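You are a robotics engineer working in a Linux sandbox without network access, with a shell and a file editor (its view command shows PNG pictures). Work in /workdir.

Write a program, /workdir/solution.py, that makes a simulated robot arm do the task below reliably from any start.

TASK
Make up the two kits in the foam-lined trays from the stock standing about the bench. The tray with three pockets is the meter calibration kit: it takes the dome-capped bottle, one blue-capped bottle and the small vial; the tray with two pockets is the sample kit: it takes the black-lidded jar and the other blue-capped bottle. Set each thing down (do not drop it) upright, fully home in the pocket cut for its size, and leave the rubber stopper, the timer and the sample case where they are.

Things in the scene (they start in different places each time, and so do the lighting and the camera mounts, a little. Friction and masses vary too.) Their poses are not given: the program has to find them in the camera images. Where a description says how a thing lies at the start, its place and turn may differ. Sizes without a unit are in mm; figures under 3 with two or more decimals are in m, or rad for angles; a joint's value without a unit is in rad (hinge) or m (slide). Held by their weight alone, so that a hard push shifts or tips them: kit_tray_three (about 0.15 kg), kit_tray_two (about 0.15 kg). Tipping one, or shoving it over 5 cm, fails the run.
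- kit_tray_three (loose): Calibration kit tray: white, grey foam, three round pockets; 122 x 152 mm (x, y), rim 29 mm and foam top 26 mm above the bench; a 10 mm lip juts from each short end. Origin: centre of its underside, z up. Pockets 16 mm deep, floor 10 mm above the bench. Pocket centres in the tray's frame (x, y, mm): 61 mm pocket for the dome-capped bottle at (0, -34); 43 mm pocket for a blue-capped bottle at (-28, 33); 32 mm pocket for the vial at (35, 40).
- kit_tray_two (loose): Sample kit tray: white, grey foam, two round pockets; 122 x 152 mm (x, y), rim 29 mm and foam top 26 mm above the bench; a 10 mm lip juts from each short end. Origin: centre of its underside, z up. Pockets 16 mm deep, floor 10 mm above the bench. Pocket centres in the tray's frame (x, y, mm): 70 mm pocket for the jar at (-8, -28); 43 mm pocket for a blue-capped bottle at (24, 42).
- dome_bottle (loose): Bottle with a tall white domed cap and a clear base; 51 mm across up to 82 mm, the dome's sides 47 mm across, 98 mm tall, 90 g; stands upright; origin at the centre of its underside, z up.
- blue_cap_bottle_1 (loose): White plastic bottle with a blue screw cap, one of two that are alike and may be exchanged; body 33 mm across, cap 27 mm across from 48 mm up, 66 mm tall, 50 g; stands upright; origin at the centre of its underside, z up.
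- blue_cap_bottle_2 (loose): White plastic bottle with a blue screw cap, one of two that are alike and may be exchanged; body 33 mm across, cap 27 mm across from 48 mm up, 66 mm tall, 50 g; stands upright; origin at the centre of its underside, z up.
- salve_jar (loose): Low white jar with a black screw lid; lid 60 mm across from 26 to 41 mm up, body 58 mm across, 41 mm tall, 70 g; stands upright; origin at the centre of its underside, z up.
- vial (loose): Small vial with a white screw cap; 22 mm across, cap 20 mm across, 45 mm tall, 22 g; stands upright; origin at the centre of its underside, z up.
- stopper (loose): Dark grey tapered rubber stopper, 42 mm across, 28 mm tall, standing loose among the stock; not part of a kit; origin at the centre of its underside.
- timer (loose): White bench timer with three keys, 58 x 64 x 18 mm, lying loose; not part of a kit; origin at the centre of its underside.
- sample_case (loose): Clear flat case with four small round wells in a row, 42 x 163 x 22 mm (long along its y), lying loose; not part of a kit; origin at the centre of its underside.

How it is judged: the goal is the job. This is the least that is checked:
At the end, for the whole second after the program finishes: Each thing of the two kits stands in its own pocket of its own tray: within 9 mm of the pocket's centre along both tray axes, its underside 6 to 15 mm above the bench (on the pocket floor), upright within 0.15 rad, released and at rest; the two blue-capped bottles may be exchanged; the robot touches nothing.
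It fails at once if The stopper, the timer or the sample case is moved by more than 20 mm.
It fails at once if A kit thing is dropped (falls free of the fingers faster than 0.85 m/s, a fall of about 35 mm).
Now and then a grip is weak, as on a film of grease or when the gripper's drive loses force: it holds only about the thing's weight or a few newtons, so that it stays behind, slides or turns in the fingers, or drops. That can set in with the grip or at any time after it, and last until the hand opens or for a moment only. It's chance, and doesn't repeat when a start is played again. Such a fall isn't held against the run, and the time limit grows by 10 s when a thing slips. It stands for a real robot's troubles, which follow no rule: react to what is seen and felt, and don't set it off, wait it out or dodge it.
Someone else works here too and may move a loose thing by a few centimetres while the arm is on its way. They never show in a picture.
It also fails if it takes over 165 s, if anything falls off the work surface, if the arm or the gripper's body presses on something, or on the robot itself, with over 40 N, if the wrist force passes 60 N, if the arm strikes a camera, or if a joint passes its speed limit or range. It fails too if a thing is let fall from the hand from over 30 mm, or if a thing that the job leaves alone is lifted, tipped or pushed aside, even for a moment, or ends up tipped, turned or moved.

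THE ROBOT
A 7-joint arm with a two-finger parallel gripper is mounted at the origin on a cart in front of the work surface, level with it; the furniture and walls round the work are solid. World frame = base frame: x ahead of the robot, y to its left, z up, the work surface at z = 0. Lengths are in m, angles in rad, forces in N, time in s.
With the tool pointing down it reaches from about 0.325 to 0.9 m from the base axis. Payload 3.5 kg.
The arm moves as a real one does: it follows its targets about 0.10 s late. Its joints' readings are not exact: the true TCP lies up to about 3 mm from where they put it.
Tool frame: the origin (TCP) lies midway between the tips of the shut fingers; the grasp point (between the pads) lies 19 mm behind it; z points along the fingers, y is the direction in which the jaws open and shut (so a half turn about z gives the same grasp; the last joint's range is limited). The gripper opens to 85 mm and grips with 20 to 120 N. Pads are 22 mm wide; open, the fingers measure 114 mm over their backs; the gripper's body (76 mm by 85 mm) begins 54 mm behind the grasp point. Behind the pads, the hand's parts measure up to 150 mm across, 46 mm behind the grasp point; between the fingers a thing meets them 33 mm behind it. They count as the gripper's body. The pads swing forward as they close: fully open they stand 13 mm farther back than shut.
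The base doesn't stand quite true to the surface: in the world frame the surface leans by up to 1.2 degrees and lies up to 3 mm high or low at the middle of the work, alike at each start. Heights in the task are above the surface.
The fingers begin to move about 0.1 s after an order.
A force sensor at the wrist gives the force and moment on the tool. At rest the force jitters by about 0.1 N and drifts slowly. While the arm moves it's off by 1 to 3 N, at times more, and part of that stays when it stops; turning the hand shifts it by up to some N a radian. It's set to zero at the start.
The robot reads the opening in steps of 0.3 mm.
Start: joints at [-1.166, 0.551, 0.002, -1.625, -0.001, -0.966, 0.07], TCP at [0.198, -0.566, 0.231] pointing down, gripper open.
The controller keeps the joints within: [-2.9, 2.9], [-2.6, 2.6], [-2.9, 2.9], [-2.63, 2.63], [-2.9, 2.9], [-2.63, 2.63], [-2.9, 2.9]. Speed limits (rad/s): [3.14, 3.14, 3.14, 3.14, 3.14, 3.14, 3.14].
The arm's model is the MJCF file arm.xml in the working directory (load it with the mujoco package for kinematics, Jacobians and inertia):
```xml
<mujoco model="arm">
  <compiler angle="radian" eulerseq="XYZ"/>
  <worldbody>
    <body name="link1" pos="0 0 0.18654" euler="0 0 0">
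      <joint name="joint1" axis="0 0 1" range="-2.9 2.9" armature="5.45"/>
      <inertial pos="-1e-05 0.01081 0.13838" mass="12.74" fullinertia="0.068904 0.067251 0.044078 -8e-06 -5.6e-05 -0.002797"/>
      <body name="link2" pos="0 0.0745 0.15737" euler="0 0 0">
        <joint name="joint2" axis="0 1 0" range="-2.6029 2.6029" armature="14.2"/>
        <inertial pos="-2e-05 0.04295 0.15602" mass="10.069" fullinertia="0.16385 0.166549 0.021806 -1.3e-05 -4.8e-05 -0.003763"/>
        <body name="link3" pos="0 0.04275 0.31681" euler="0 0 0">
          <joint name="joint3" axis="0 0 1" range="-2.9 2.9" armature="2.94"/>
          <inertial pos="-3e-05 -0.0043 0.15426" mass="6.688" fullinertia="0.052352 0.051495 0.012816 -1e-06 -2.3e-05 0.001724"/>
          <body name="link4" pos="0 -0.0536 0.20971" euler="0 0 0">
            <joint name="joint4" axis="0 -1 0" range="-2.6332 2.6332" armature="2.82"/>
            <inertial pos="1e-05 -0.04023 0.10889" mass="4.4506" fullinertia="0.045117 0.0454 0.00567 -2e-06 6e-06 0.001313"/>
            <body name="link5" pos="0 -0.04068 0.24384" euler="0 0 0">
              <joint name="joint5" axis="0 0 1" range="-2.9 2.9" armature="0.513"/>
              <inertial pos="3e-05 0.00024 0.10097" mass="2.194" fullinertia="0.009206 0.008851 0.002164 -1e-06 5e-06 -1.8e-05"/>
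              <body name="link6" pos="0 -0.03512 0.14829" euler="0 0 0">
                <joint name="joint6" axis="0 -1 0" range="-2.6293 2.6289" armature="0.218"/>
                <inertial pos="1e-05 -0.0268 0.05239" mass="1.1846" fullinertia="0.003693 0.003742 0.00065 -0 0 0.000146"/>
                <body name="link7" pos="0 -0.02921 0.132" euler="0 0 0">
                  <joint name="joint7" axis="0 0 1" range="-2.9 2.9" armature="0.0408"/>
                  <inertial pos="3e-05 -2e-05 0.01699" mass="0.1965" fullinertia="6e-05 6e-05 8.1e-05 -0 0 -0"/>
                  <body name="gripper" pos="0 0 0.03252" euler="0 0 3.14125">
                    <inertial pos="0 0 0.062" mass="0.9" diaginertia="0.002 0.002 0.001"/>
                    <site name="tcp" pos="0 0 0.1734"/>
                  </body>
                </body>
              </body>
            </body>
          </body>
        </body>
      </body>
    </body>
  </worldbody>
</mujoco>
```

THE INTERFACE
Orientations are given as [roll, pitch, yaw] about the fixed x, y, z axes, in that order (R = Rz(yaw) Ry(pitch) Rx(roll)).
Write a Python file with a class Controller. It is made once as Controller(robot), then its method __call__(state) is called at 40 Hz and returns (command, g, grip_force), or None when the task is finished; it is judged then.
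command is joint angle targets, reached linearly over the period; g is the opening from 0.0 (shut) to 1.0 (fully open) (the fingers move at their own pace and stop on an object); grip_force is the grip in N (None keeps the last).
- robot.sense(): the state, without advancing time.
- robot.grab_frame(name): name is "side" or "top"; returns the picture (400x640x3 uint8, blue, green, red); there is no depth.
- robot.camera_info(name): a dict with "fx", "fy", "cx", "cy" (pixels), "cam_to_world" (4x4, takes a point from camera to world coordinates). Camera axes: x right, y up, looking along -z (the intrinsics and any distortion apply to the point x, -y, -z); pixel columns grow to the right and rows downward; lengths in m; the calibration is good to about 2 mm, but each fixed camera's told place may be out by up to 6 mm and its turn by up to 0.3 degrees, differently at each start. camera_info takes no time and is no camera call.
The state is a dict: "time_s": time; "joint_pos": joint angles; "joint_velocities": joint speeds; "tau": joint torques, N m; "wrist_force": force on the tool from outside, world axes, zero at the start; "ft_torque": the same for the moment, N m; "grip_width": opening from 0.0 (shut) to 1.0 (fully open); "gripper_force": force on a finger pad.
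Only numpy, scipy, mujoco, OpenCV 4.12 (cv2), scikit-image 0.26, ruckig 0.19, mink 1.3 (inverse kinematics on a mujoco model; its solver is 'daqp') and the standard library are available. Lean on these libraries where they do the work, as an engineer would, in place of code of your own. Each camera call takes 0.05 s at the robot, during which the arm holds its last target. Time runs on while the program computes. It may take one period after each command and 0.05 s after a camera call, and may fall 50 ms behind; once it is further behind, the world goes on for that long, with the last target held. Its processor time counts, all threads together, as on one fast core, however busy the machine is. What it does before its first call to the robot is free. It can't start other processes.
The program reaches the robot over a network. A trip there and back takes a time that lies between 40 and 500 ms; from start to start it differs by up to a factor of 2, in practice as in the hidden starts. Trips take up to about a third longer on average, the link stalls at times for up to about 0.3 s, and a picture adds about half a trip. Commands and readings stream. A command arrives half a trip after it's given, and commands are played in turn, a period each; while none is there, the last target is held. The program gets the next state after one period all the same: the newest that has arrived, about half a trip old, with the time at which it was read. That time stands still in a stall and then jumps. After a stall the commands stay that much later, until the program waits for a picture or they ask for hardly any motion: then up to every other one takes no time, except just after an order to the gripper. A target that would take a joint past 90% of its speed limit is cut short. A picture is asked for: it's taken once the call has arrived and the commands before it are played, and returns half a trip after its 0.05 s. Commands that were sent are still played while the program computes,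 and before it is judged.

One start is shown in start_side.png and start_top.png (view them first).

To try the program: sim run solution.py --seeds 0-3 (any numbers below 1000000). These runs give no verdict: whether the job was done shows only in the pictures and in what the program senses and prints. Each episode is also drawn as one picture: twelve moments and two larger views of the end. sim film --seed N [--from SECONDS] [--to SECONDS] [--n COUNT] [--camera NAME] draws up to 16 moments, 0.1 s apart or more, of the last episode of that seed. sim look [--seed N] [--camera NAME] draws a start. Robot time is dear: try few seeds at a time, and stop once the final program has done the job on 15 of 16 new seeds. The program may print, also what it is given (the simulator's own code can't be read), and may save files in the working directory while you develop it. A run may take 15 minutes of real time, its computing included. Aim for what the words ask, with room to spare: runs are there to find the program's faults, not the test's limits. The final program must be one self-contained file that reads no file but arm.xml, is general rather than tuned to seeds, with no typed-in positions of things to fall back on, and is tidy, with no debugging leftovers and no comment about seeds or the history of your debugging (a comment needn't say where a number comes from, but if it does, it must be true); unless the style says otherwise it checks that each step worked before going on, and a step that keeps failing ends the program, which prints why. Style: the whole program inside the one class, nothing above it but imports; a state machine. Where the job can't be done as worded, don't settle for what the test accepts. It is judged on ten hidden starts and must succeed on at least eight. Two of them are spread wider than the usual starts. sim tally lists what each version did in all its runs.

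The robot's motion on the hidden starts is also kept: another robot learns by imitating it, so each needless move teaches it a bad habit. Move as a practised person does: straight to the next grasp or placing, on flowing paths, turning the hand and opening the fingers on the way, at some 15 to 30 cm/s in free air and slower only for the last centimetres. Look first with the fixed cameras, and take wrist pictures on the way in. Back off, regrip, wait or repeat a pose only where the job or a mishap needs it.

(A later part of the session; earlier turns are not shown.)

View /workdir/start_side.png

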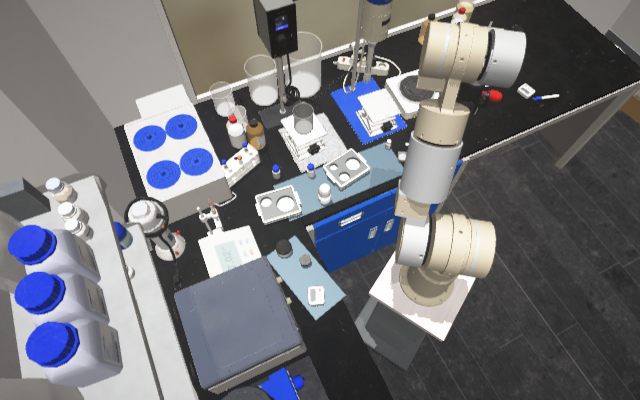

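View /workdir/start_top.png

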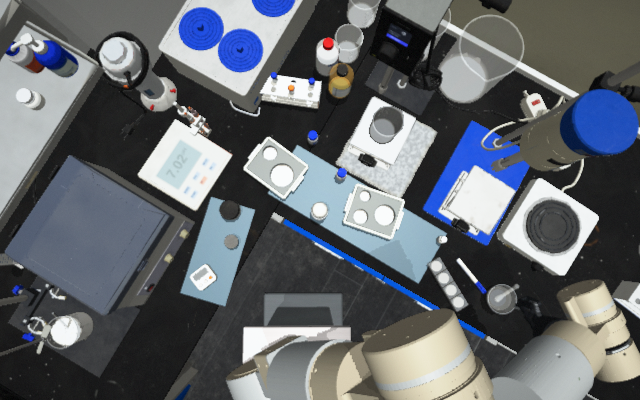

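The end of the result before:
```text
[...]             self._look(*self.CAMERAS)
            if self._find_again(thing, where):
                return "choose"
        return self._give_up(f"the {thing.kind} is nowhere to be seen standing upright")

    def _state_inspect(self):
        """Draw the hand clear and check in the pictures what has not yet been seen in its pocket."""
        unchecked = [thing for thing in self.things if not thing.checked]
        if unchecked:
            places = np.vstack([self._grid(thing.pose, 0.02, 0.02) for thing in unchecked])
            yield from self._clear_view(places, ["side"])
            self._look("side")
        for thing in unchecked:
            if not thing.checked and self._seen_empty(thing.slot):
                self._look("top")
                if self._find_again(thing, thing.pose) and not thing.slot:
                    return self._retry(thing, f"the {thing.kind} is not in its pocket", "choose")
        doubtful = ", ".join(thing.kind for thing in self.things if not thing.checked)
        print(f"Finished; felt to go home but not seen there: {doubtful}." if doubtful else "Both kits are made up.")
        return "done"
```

```bash
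cd /workdir && sim run solution.py --seeds 100-107 | sed 's/peaks (forces.*limit)://'; python -c "
import cv2,glob;f=sorted(glob.glob('pics/film_*_100.png'))[-1];print(f,cv2.imread(f).shape)"
```

```text
seed 100: ran (51.35 s, 0.62 s of it while the program computed)
   {'wrist_N': 17.04, 'joint_speed': 0.48}
  printed:
    24.6 s: the grip on the vial is weak; trying again
    Both kits are made up.
seed 101: ran (44.62 s, 0.51 s of it while the program computed)
   {'wrist_N': 16.44, 'joint_speed': 0.5}
  printed:
    Both kits are made up.
seed 102: ran (54.53 s, 0.66 s of it while the program computed)
   {'wrist_N': 17.31, 'joint_speed': 0.44}; upsets: ['dome_bottle was moved 26 mm at 10.6 s']
  printed:
    5.1 s: the grip on the vial is weak; trying again
    34.0 s: the grip on the blue is weak; trying again
    Both kits are made up.
seed 103: ran (47.73 s, 1.01 s of it while the program computed)
   {'wrist_N': 21.8, 'joint_speed': 0.5}; upsets: ['dome_bottle was moved 18 mm at 6.2 s']
  printed:
    21.0 s: the grip on the blue is weak; trying again
    Both kits are made up.
seed 104: ran (49.78 s, 0.49 s of it while the program computed)
   {'wrist_N': 15.99, 'joint_speed': 0.57}
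  printed:
    4.8 s: the grip on the jar is weak; trying again
    15.6 s: the grip on the blue is weak; trying again
    Both kits are made up.
seed 105: ran (42.42 s, 0.55 s of it while the program computed)
   {'wrist_N': 14.33, 'joint_speed': 0.53}; upsets: ['dome_bottle was moved 29 mm at 9.3 s']
  printed:
    Both kits are made up.
seed 106: ran (53.73 s, 0.7 s of it while the program computed)
   {'wrist_N': 21.59, 'joint_speed': 0.52}
  printed:
    14.8 s: the grip on the vial is weak; trying again
    Both kits are made up.
seed 107: ran (43.29 s, 0.61 s of it while the program computed)
   {'wrist_N': 15.71, 'joint_speed': 0.5}
  printed:
    Both kits are made up.
seed 100 drawn, picture: /workdir/pics/film_74_100.png
seed 101 drawn, picture: /workdir/pics/film_74_101.png
seed 102 drawn, picture: /workdir/pics/film_74_102.png
seed 103 drawn, picture: /workdir/pics/film_74_103.png
seed 104 drawn, picture: /workdir/pics/film_74_104.png
seed 105 drawn, picture: /workdir/pics/film_74_105.png
seed 106 drawn, picture: /workdir/pics/film_74_106.png
seed 107 drawn, picture: /workdir/pics/film_74_107.png
8 run
pics/film_74_100.png (1125, 1200, 3)
```

View /workdir/pics/film_74_100.png

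```bash
cd /workdir && sim run solution.py --seeds 108-115 | sed 's/peaks (forces.*limit)://'
```

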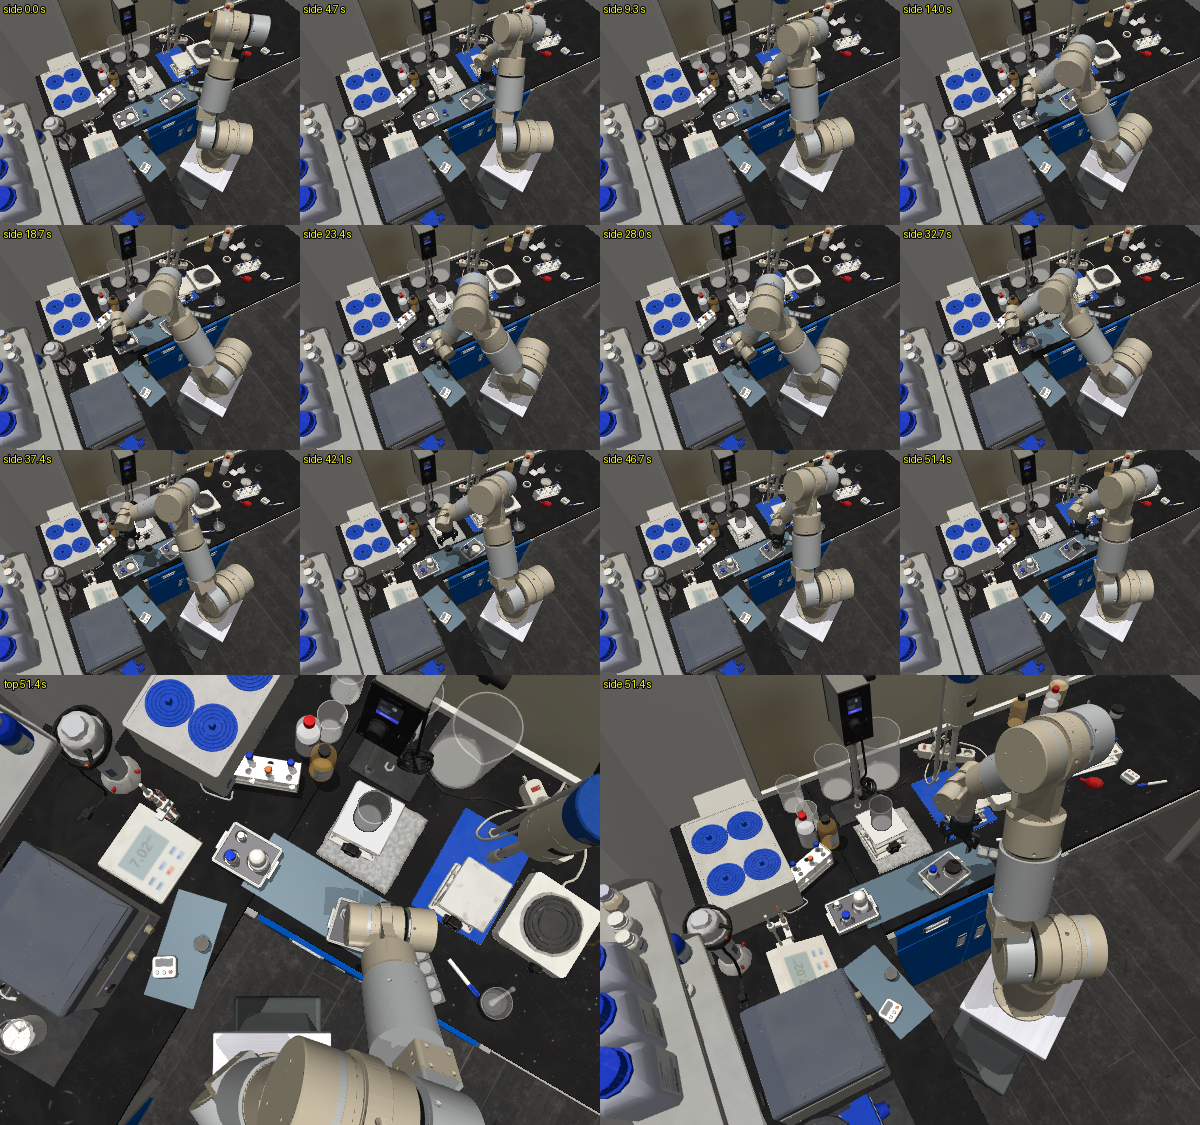

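```text
seed 108: ran (51.29 s, 0.54 s of it while the program computed)
   {'wrist_N': 20.79, 'joint_speed': 0.47}; upsets: ['dome_bottle was moved 27 mm at 2.2 s']
  printed:
    Both kits are made up.
seed 109: ran (51.57 s, 0.58 s of it while the program computed)
   {'wrist_N': 21.54, 'joint_speed': 0.5}
  printed:
    5.3 s: the grip on the blue is weak; trying again
    42.7 s: the grip on the dome is weak; trying again
    Both kits are made up.
seed 110: ran (44.58 s, 0.59 s of it while the program computed)
   {'wrist_N': 16.67, 'joint_speed': 0.46}
  printed:
    Both kits are made up.
seed 111: ran (50.88 s, 0.63 s of it while the program computed)
   {'wrist_N': 19.19, 'joint_speed': 0.57}
  printed:
    5.4 s: the grip on the blue is weak; trying again
    Both kits are made up.
seed 112: ran (45.08 s, 0.51 s of it while the program computed)
   {'wrist_N': 20.42, 'joint_speed': 0.53}
  printed:
    Both kits are made up.
seed 113: ran (49.41 s, 0.64 s of it while the program computed)
   {'wrist_N': 19.04, 'joint_speed': 0.49}
  printed:
    6.3 s: the grip on the blue is weak; trying again
    Both kits are made up.
seed 114: ran (56.8 s, 0.58 s of it while the program computed)
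   {'wrist_N': 19.18, 'joint_speed': 0.49}
  printed:
    15.2 s: the grip on the dome is weak; trying again
    Both kits are made up.
seed 115: ran (43.81 s, 0.62 s of it while the program computed)
   {'wrist_N': 18.86, 'joint_speed': 0.49}
  printed:
    Both kits are made up.
seed 108 drawn, picture: /workdir/pics/film_82_108.png
seed 109 drawn, picture: /workdir/pics/film_82_109.png
seed 110 drawn, picture: /workdir/pics/film_82_110.png
seed 111 drawn, picture: /workdir/pics/film_82_111.png
seed 112 drawn, picture: /workdir/pics/film_82_112.png
seed 113 drawn, picture: /workdir/pics/film_82_113.png
seed 114 drawn, picture: /workdir/pics/film_82_114.png
seed 115 drawn, picture: /workdir/pics/film_82_115.png
8 run
```

```bash
cd /workdir && python - <<'E'
import cv2,glob,numpy as np
T=[]
for s in range(100,116):
    im=cv2.imread(glob.glob(f'pics/film_*_{s}.png')[0])
    a=cv2.resize(im[810:1010,140:450],None,fx=2.2,fy=2.2,interpolation=2);b=cv2.resize(im[835:945,800:1000],None,fx=4,fy=4,interpolation=2)
    t=np.hstack([a,b]);cv2.putText(t,str(s),(5,28),0,1,(0,255,255),2);T.append(t)
for k in range(4): cv2.imwrite(f'pics/e{k}.png',np.vstack(T[4*k:4*k+4]))
E
sim tally | tail -8
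```

View /workdir/pics/e0.png

View /workdir/pics/e1.png

View /workdir/pics/e2.png

View /workdir/pics/e3.png

```text
version 2, dev/cap.py: 24 runs, on seeds 0-23; peak wrist force 0 N, highest fall 0 mm, largest shift of a thing to be left alone 0 mm
version 3, dev/exp.py: 1 runs, on seeds 2; peak wrist force 52 N, highest fall 10 mm, largest shift of a thing to be left alone 0 mm
version 4, dev/logged.py: 12 runs, on seeds 0-11; peak wrist force 48 N, highest fall 0 mm, largest shift of a thing to be left alone 0 mm
version 5, dev/logged.py: 4 runs, on seeds 5,8,10-11; peak wrist force 37 N, highest fall 0 mm, largest shift of a thing to be left alone 0 mm
version 6, dev/logged.py: 12 runs, on seeds 12-23; peak wrist force 28 N, highest fall 1 mm, largest shift of a thing to be left alone 0 mm
version 7, dev/logged.py: 8 runs, on seeds 24-31; peak wrist force 19 N, highest fall 4 mm, largest shift of a thing to be left alone 0 mm
version 8, dev/logged.py: 3 runs, on seeds 32-34; peak wrist force 23 N, highest fall 0 mm, largest shift of a thing to be left alone 0 mm
version 9, solution.py as it stands: 16 runs, on seeds 100-115; peak wrist force 22 N, highest fall 0 mm, largest shift of a thing to be left alone 0 mm
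```

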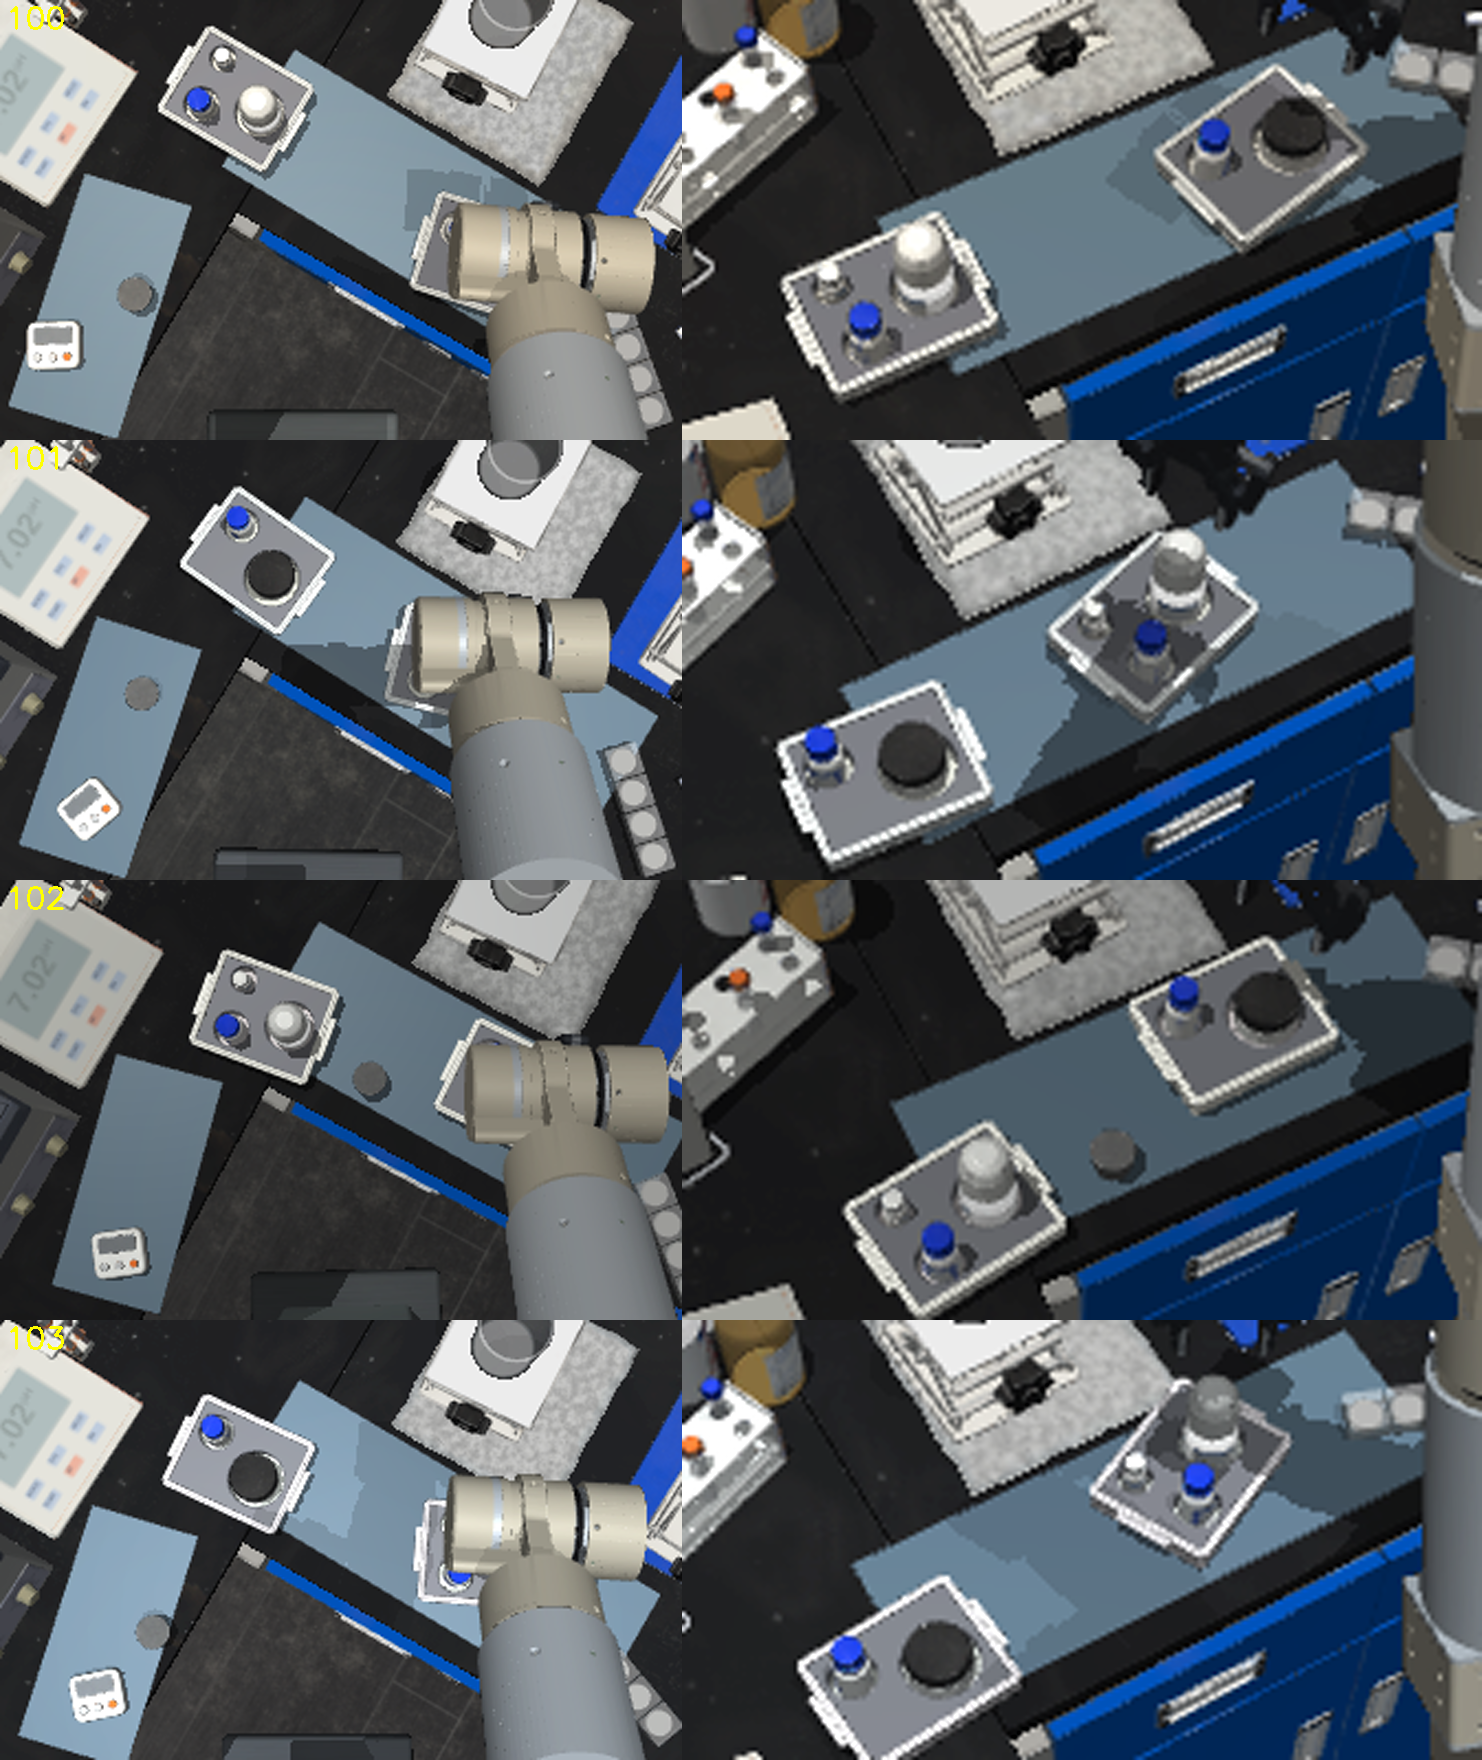

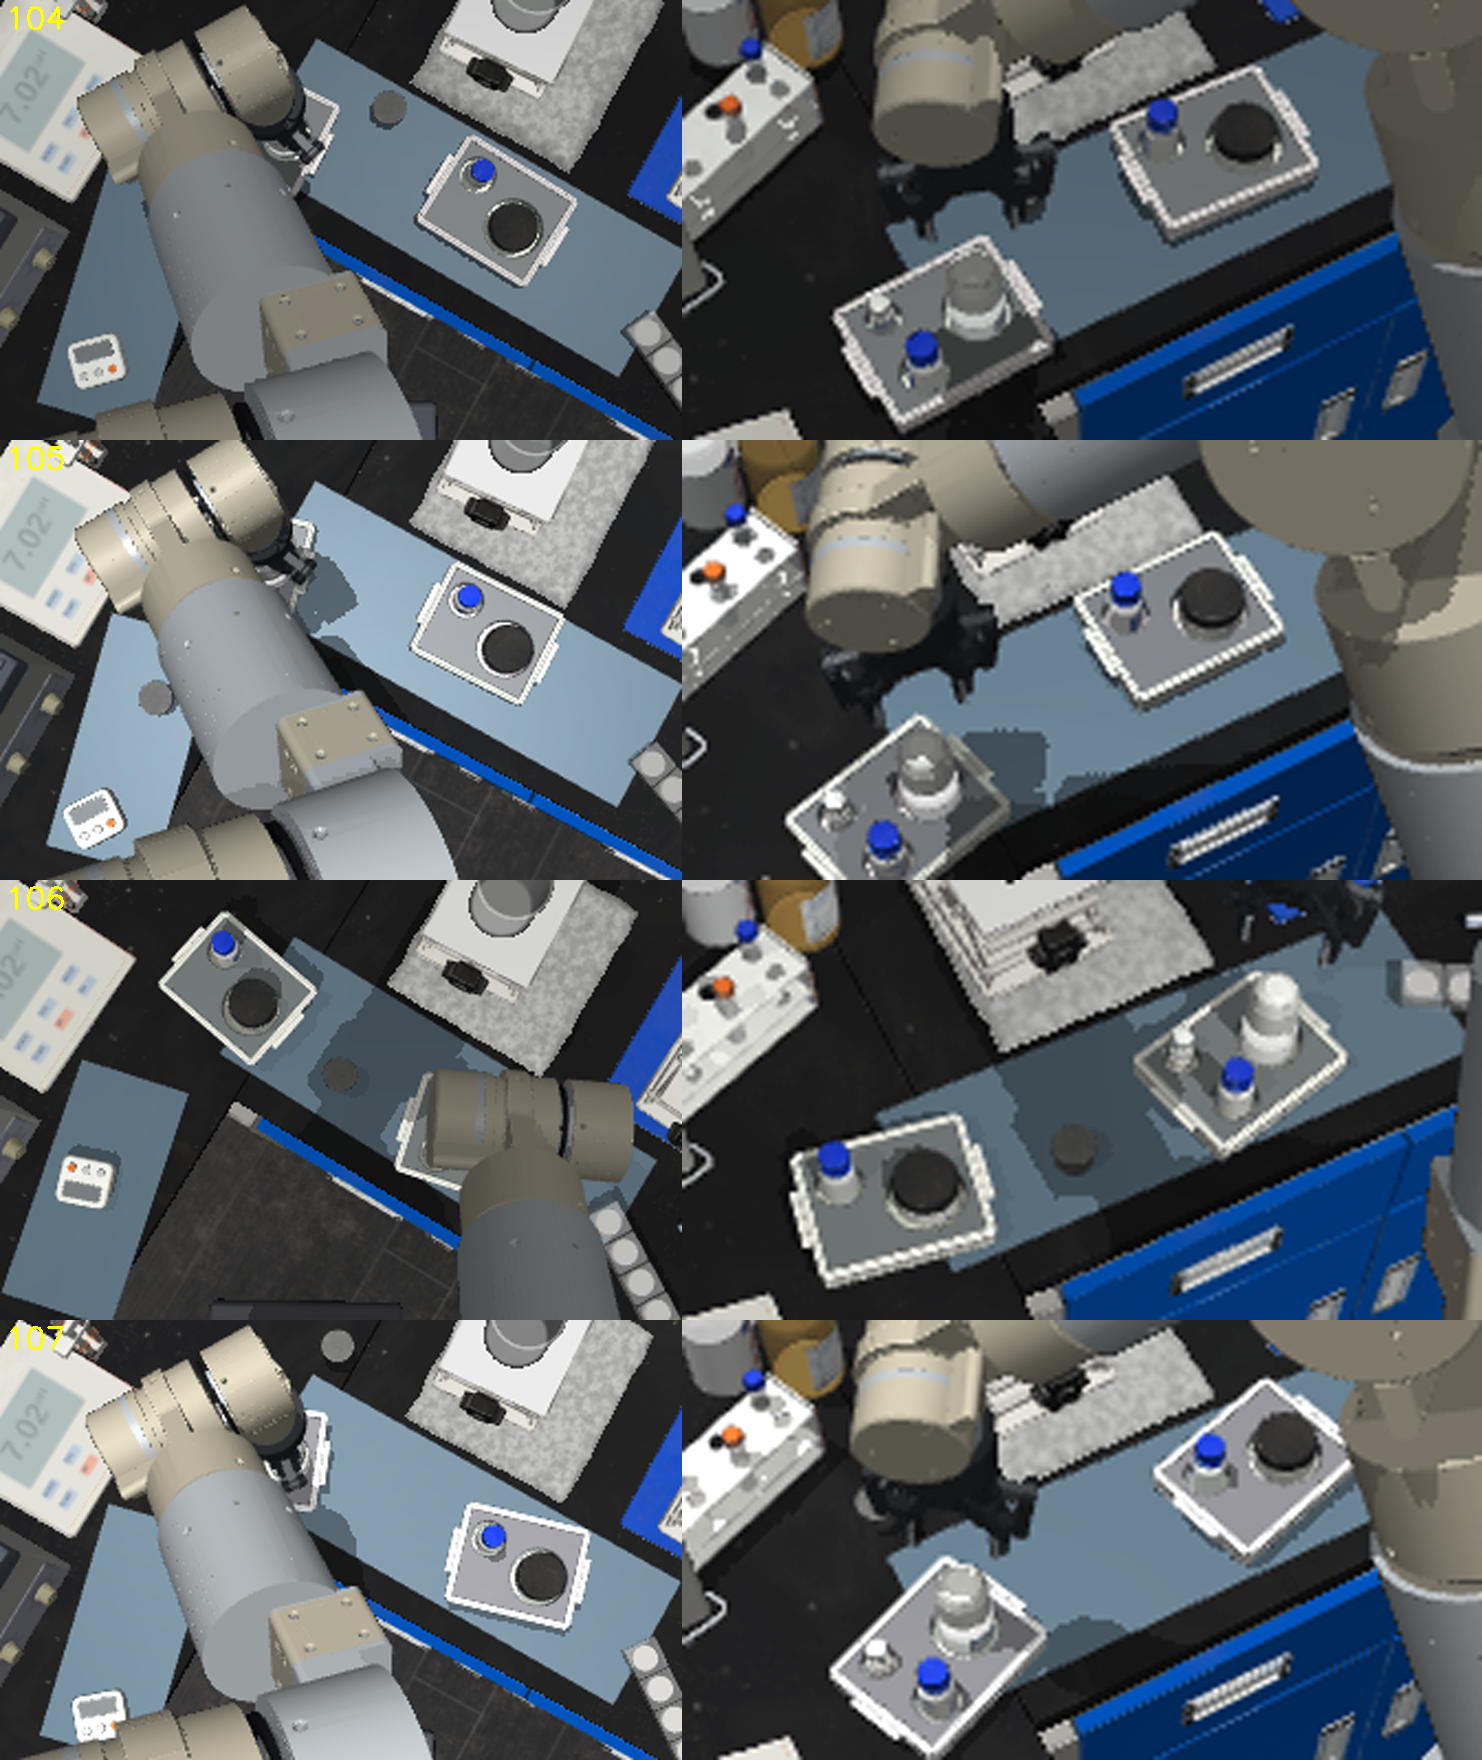

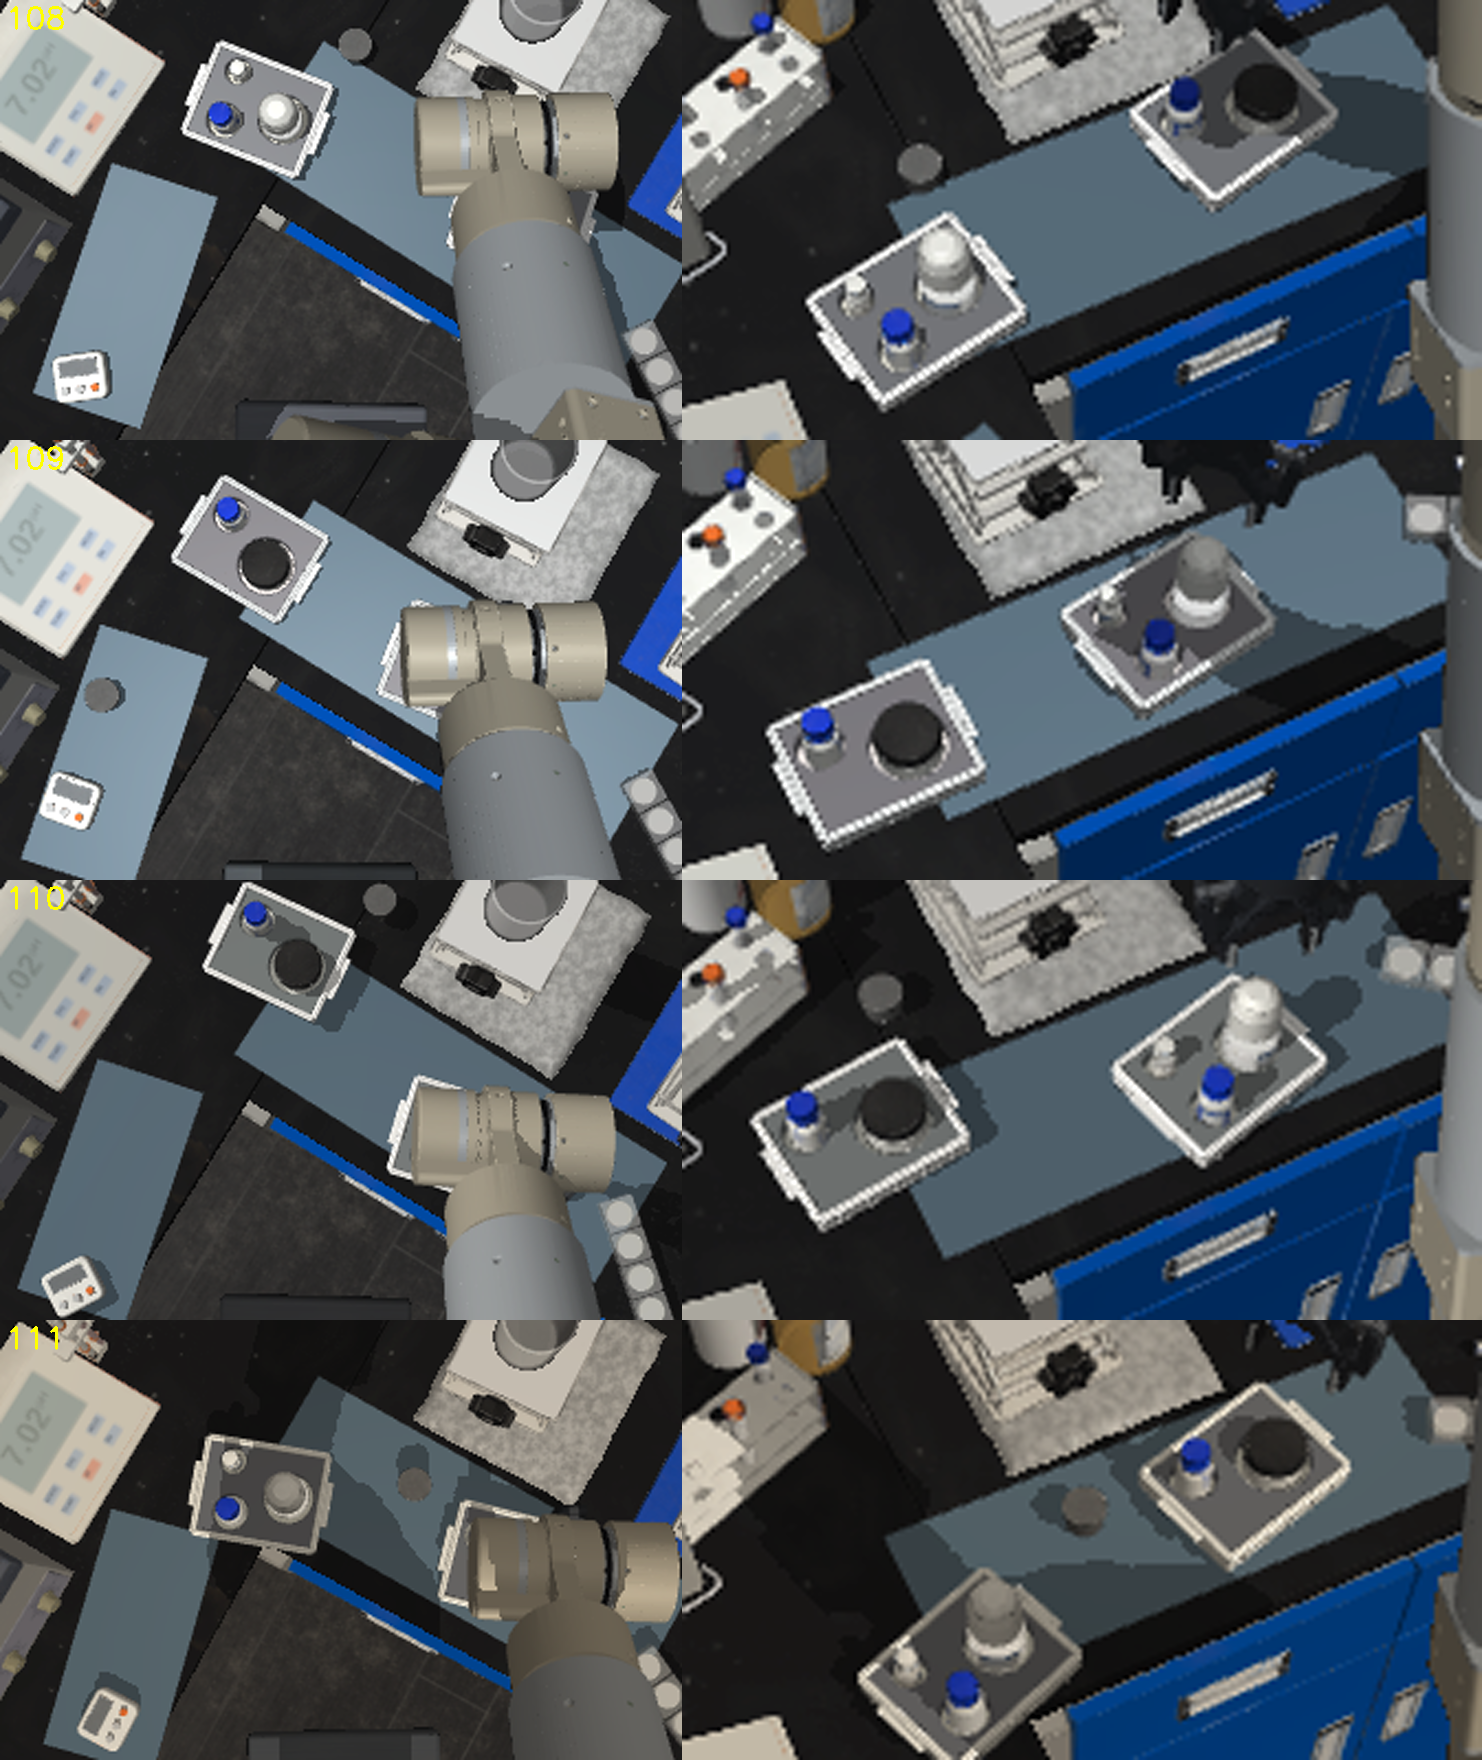

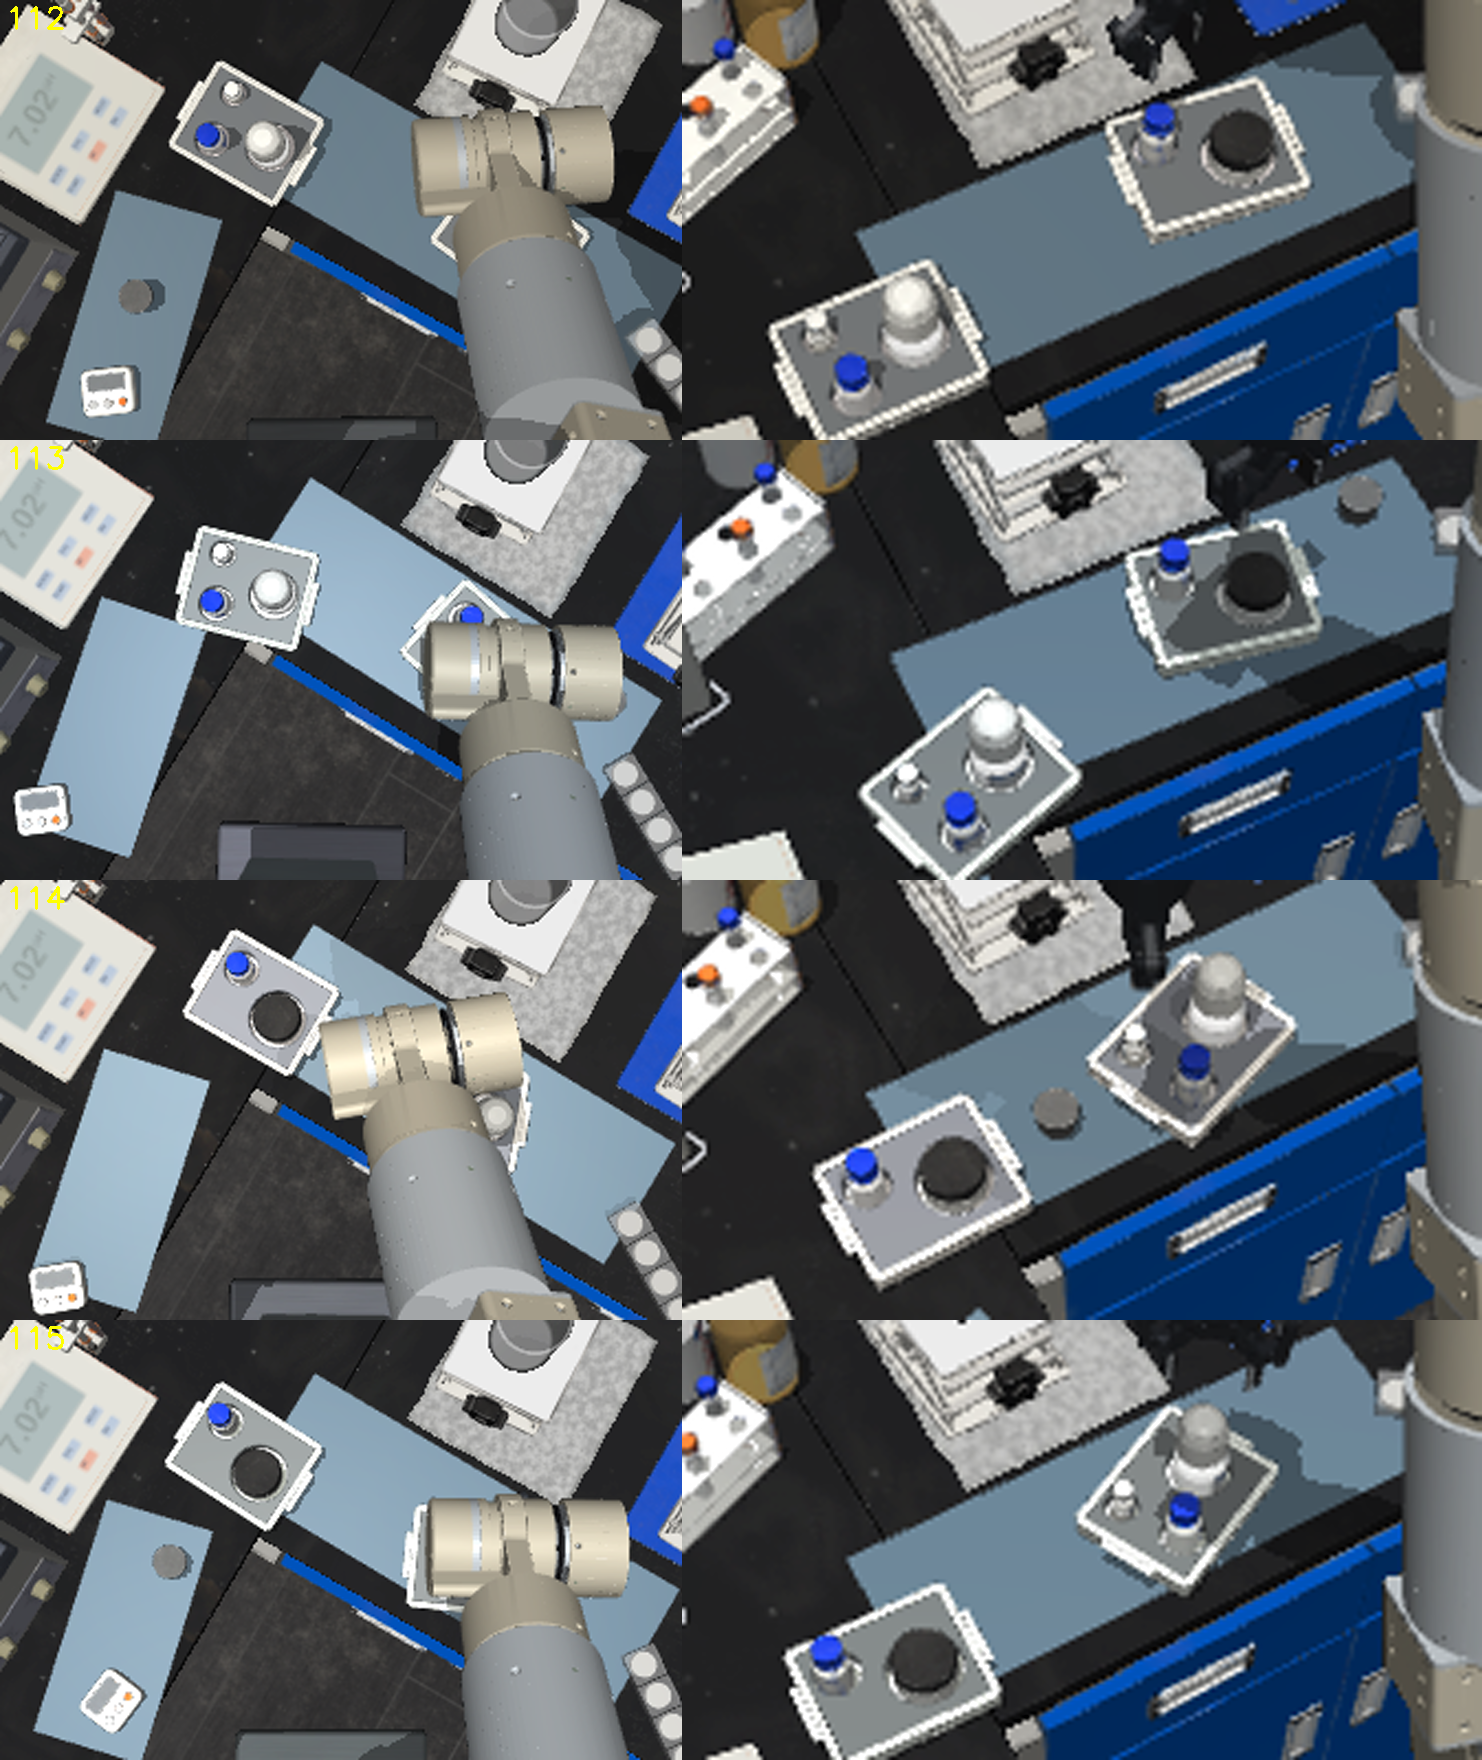

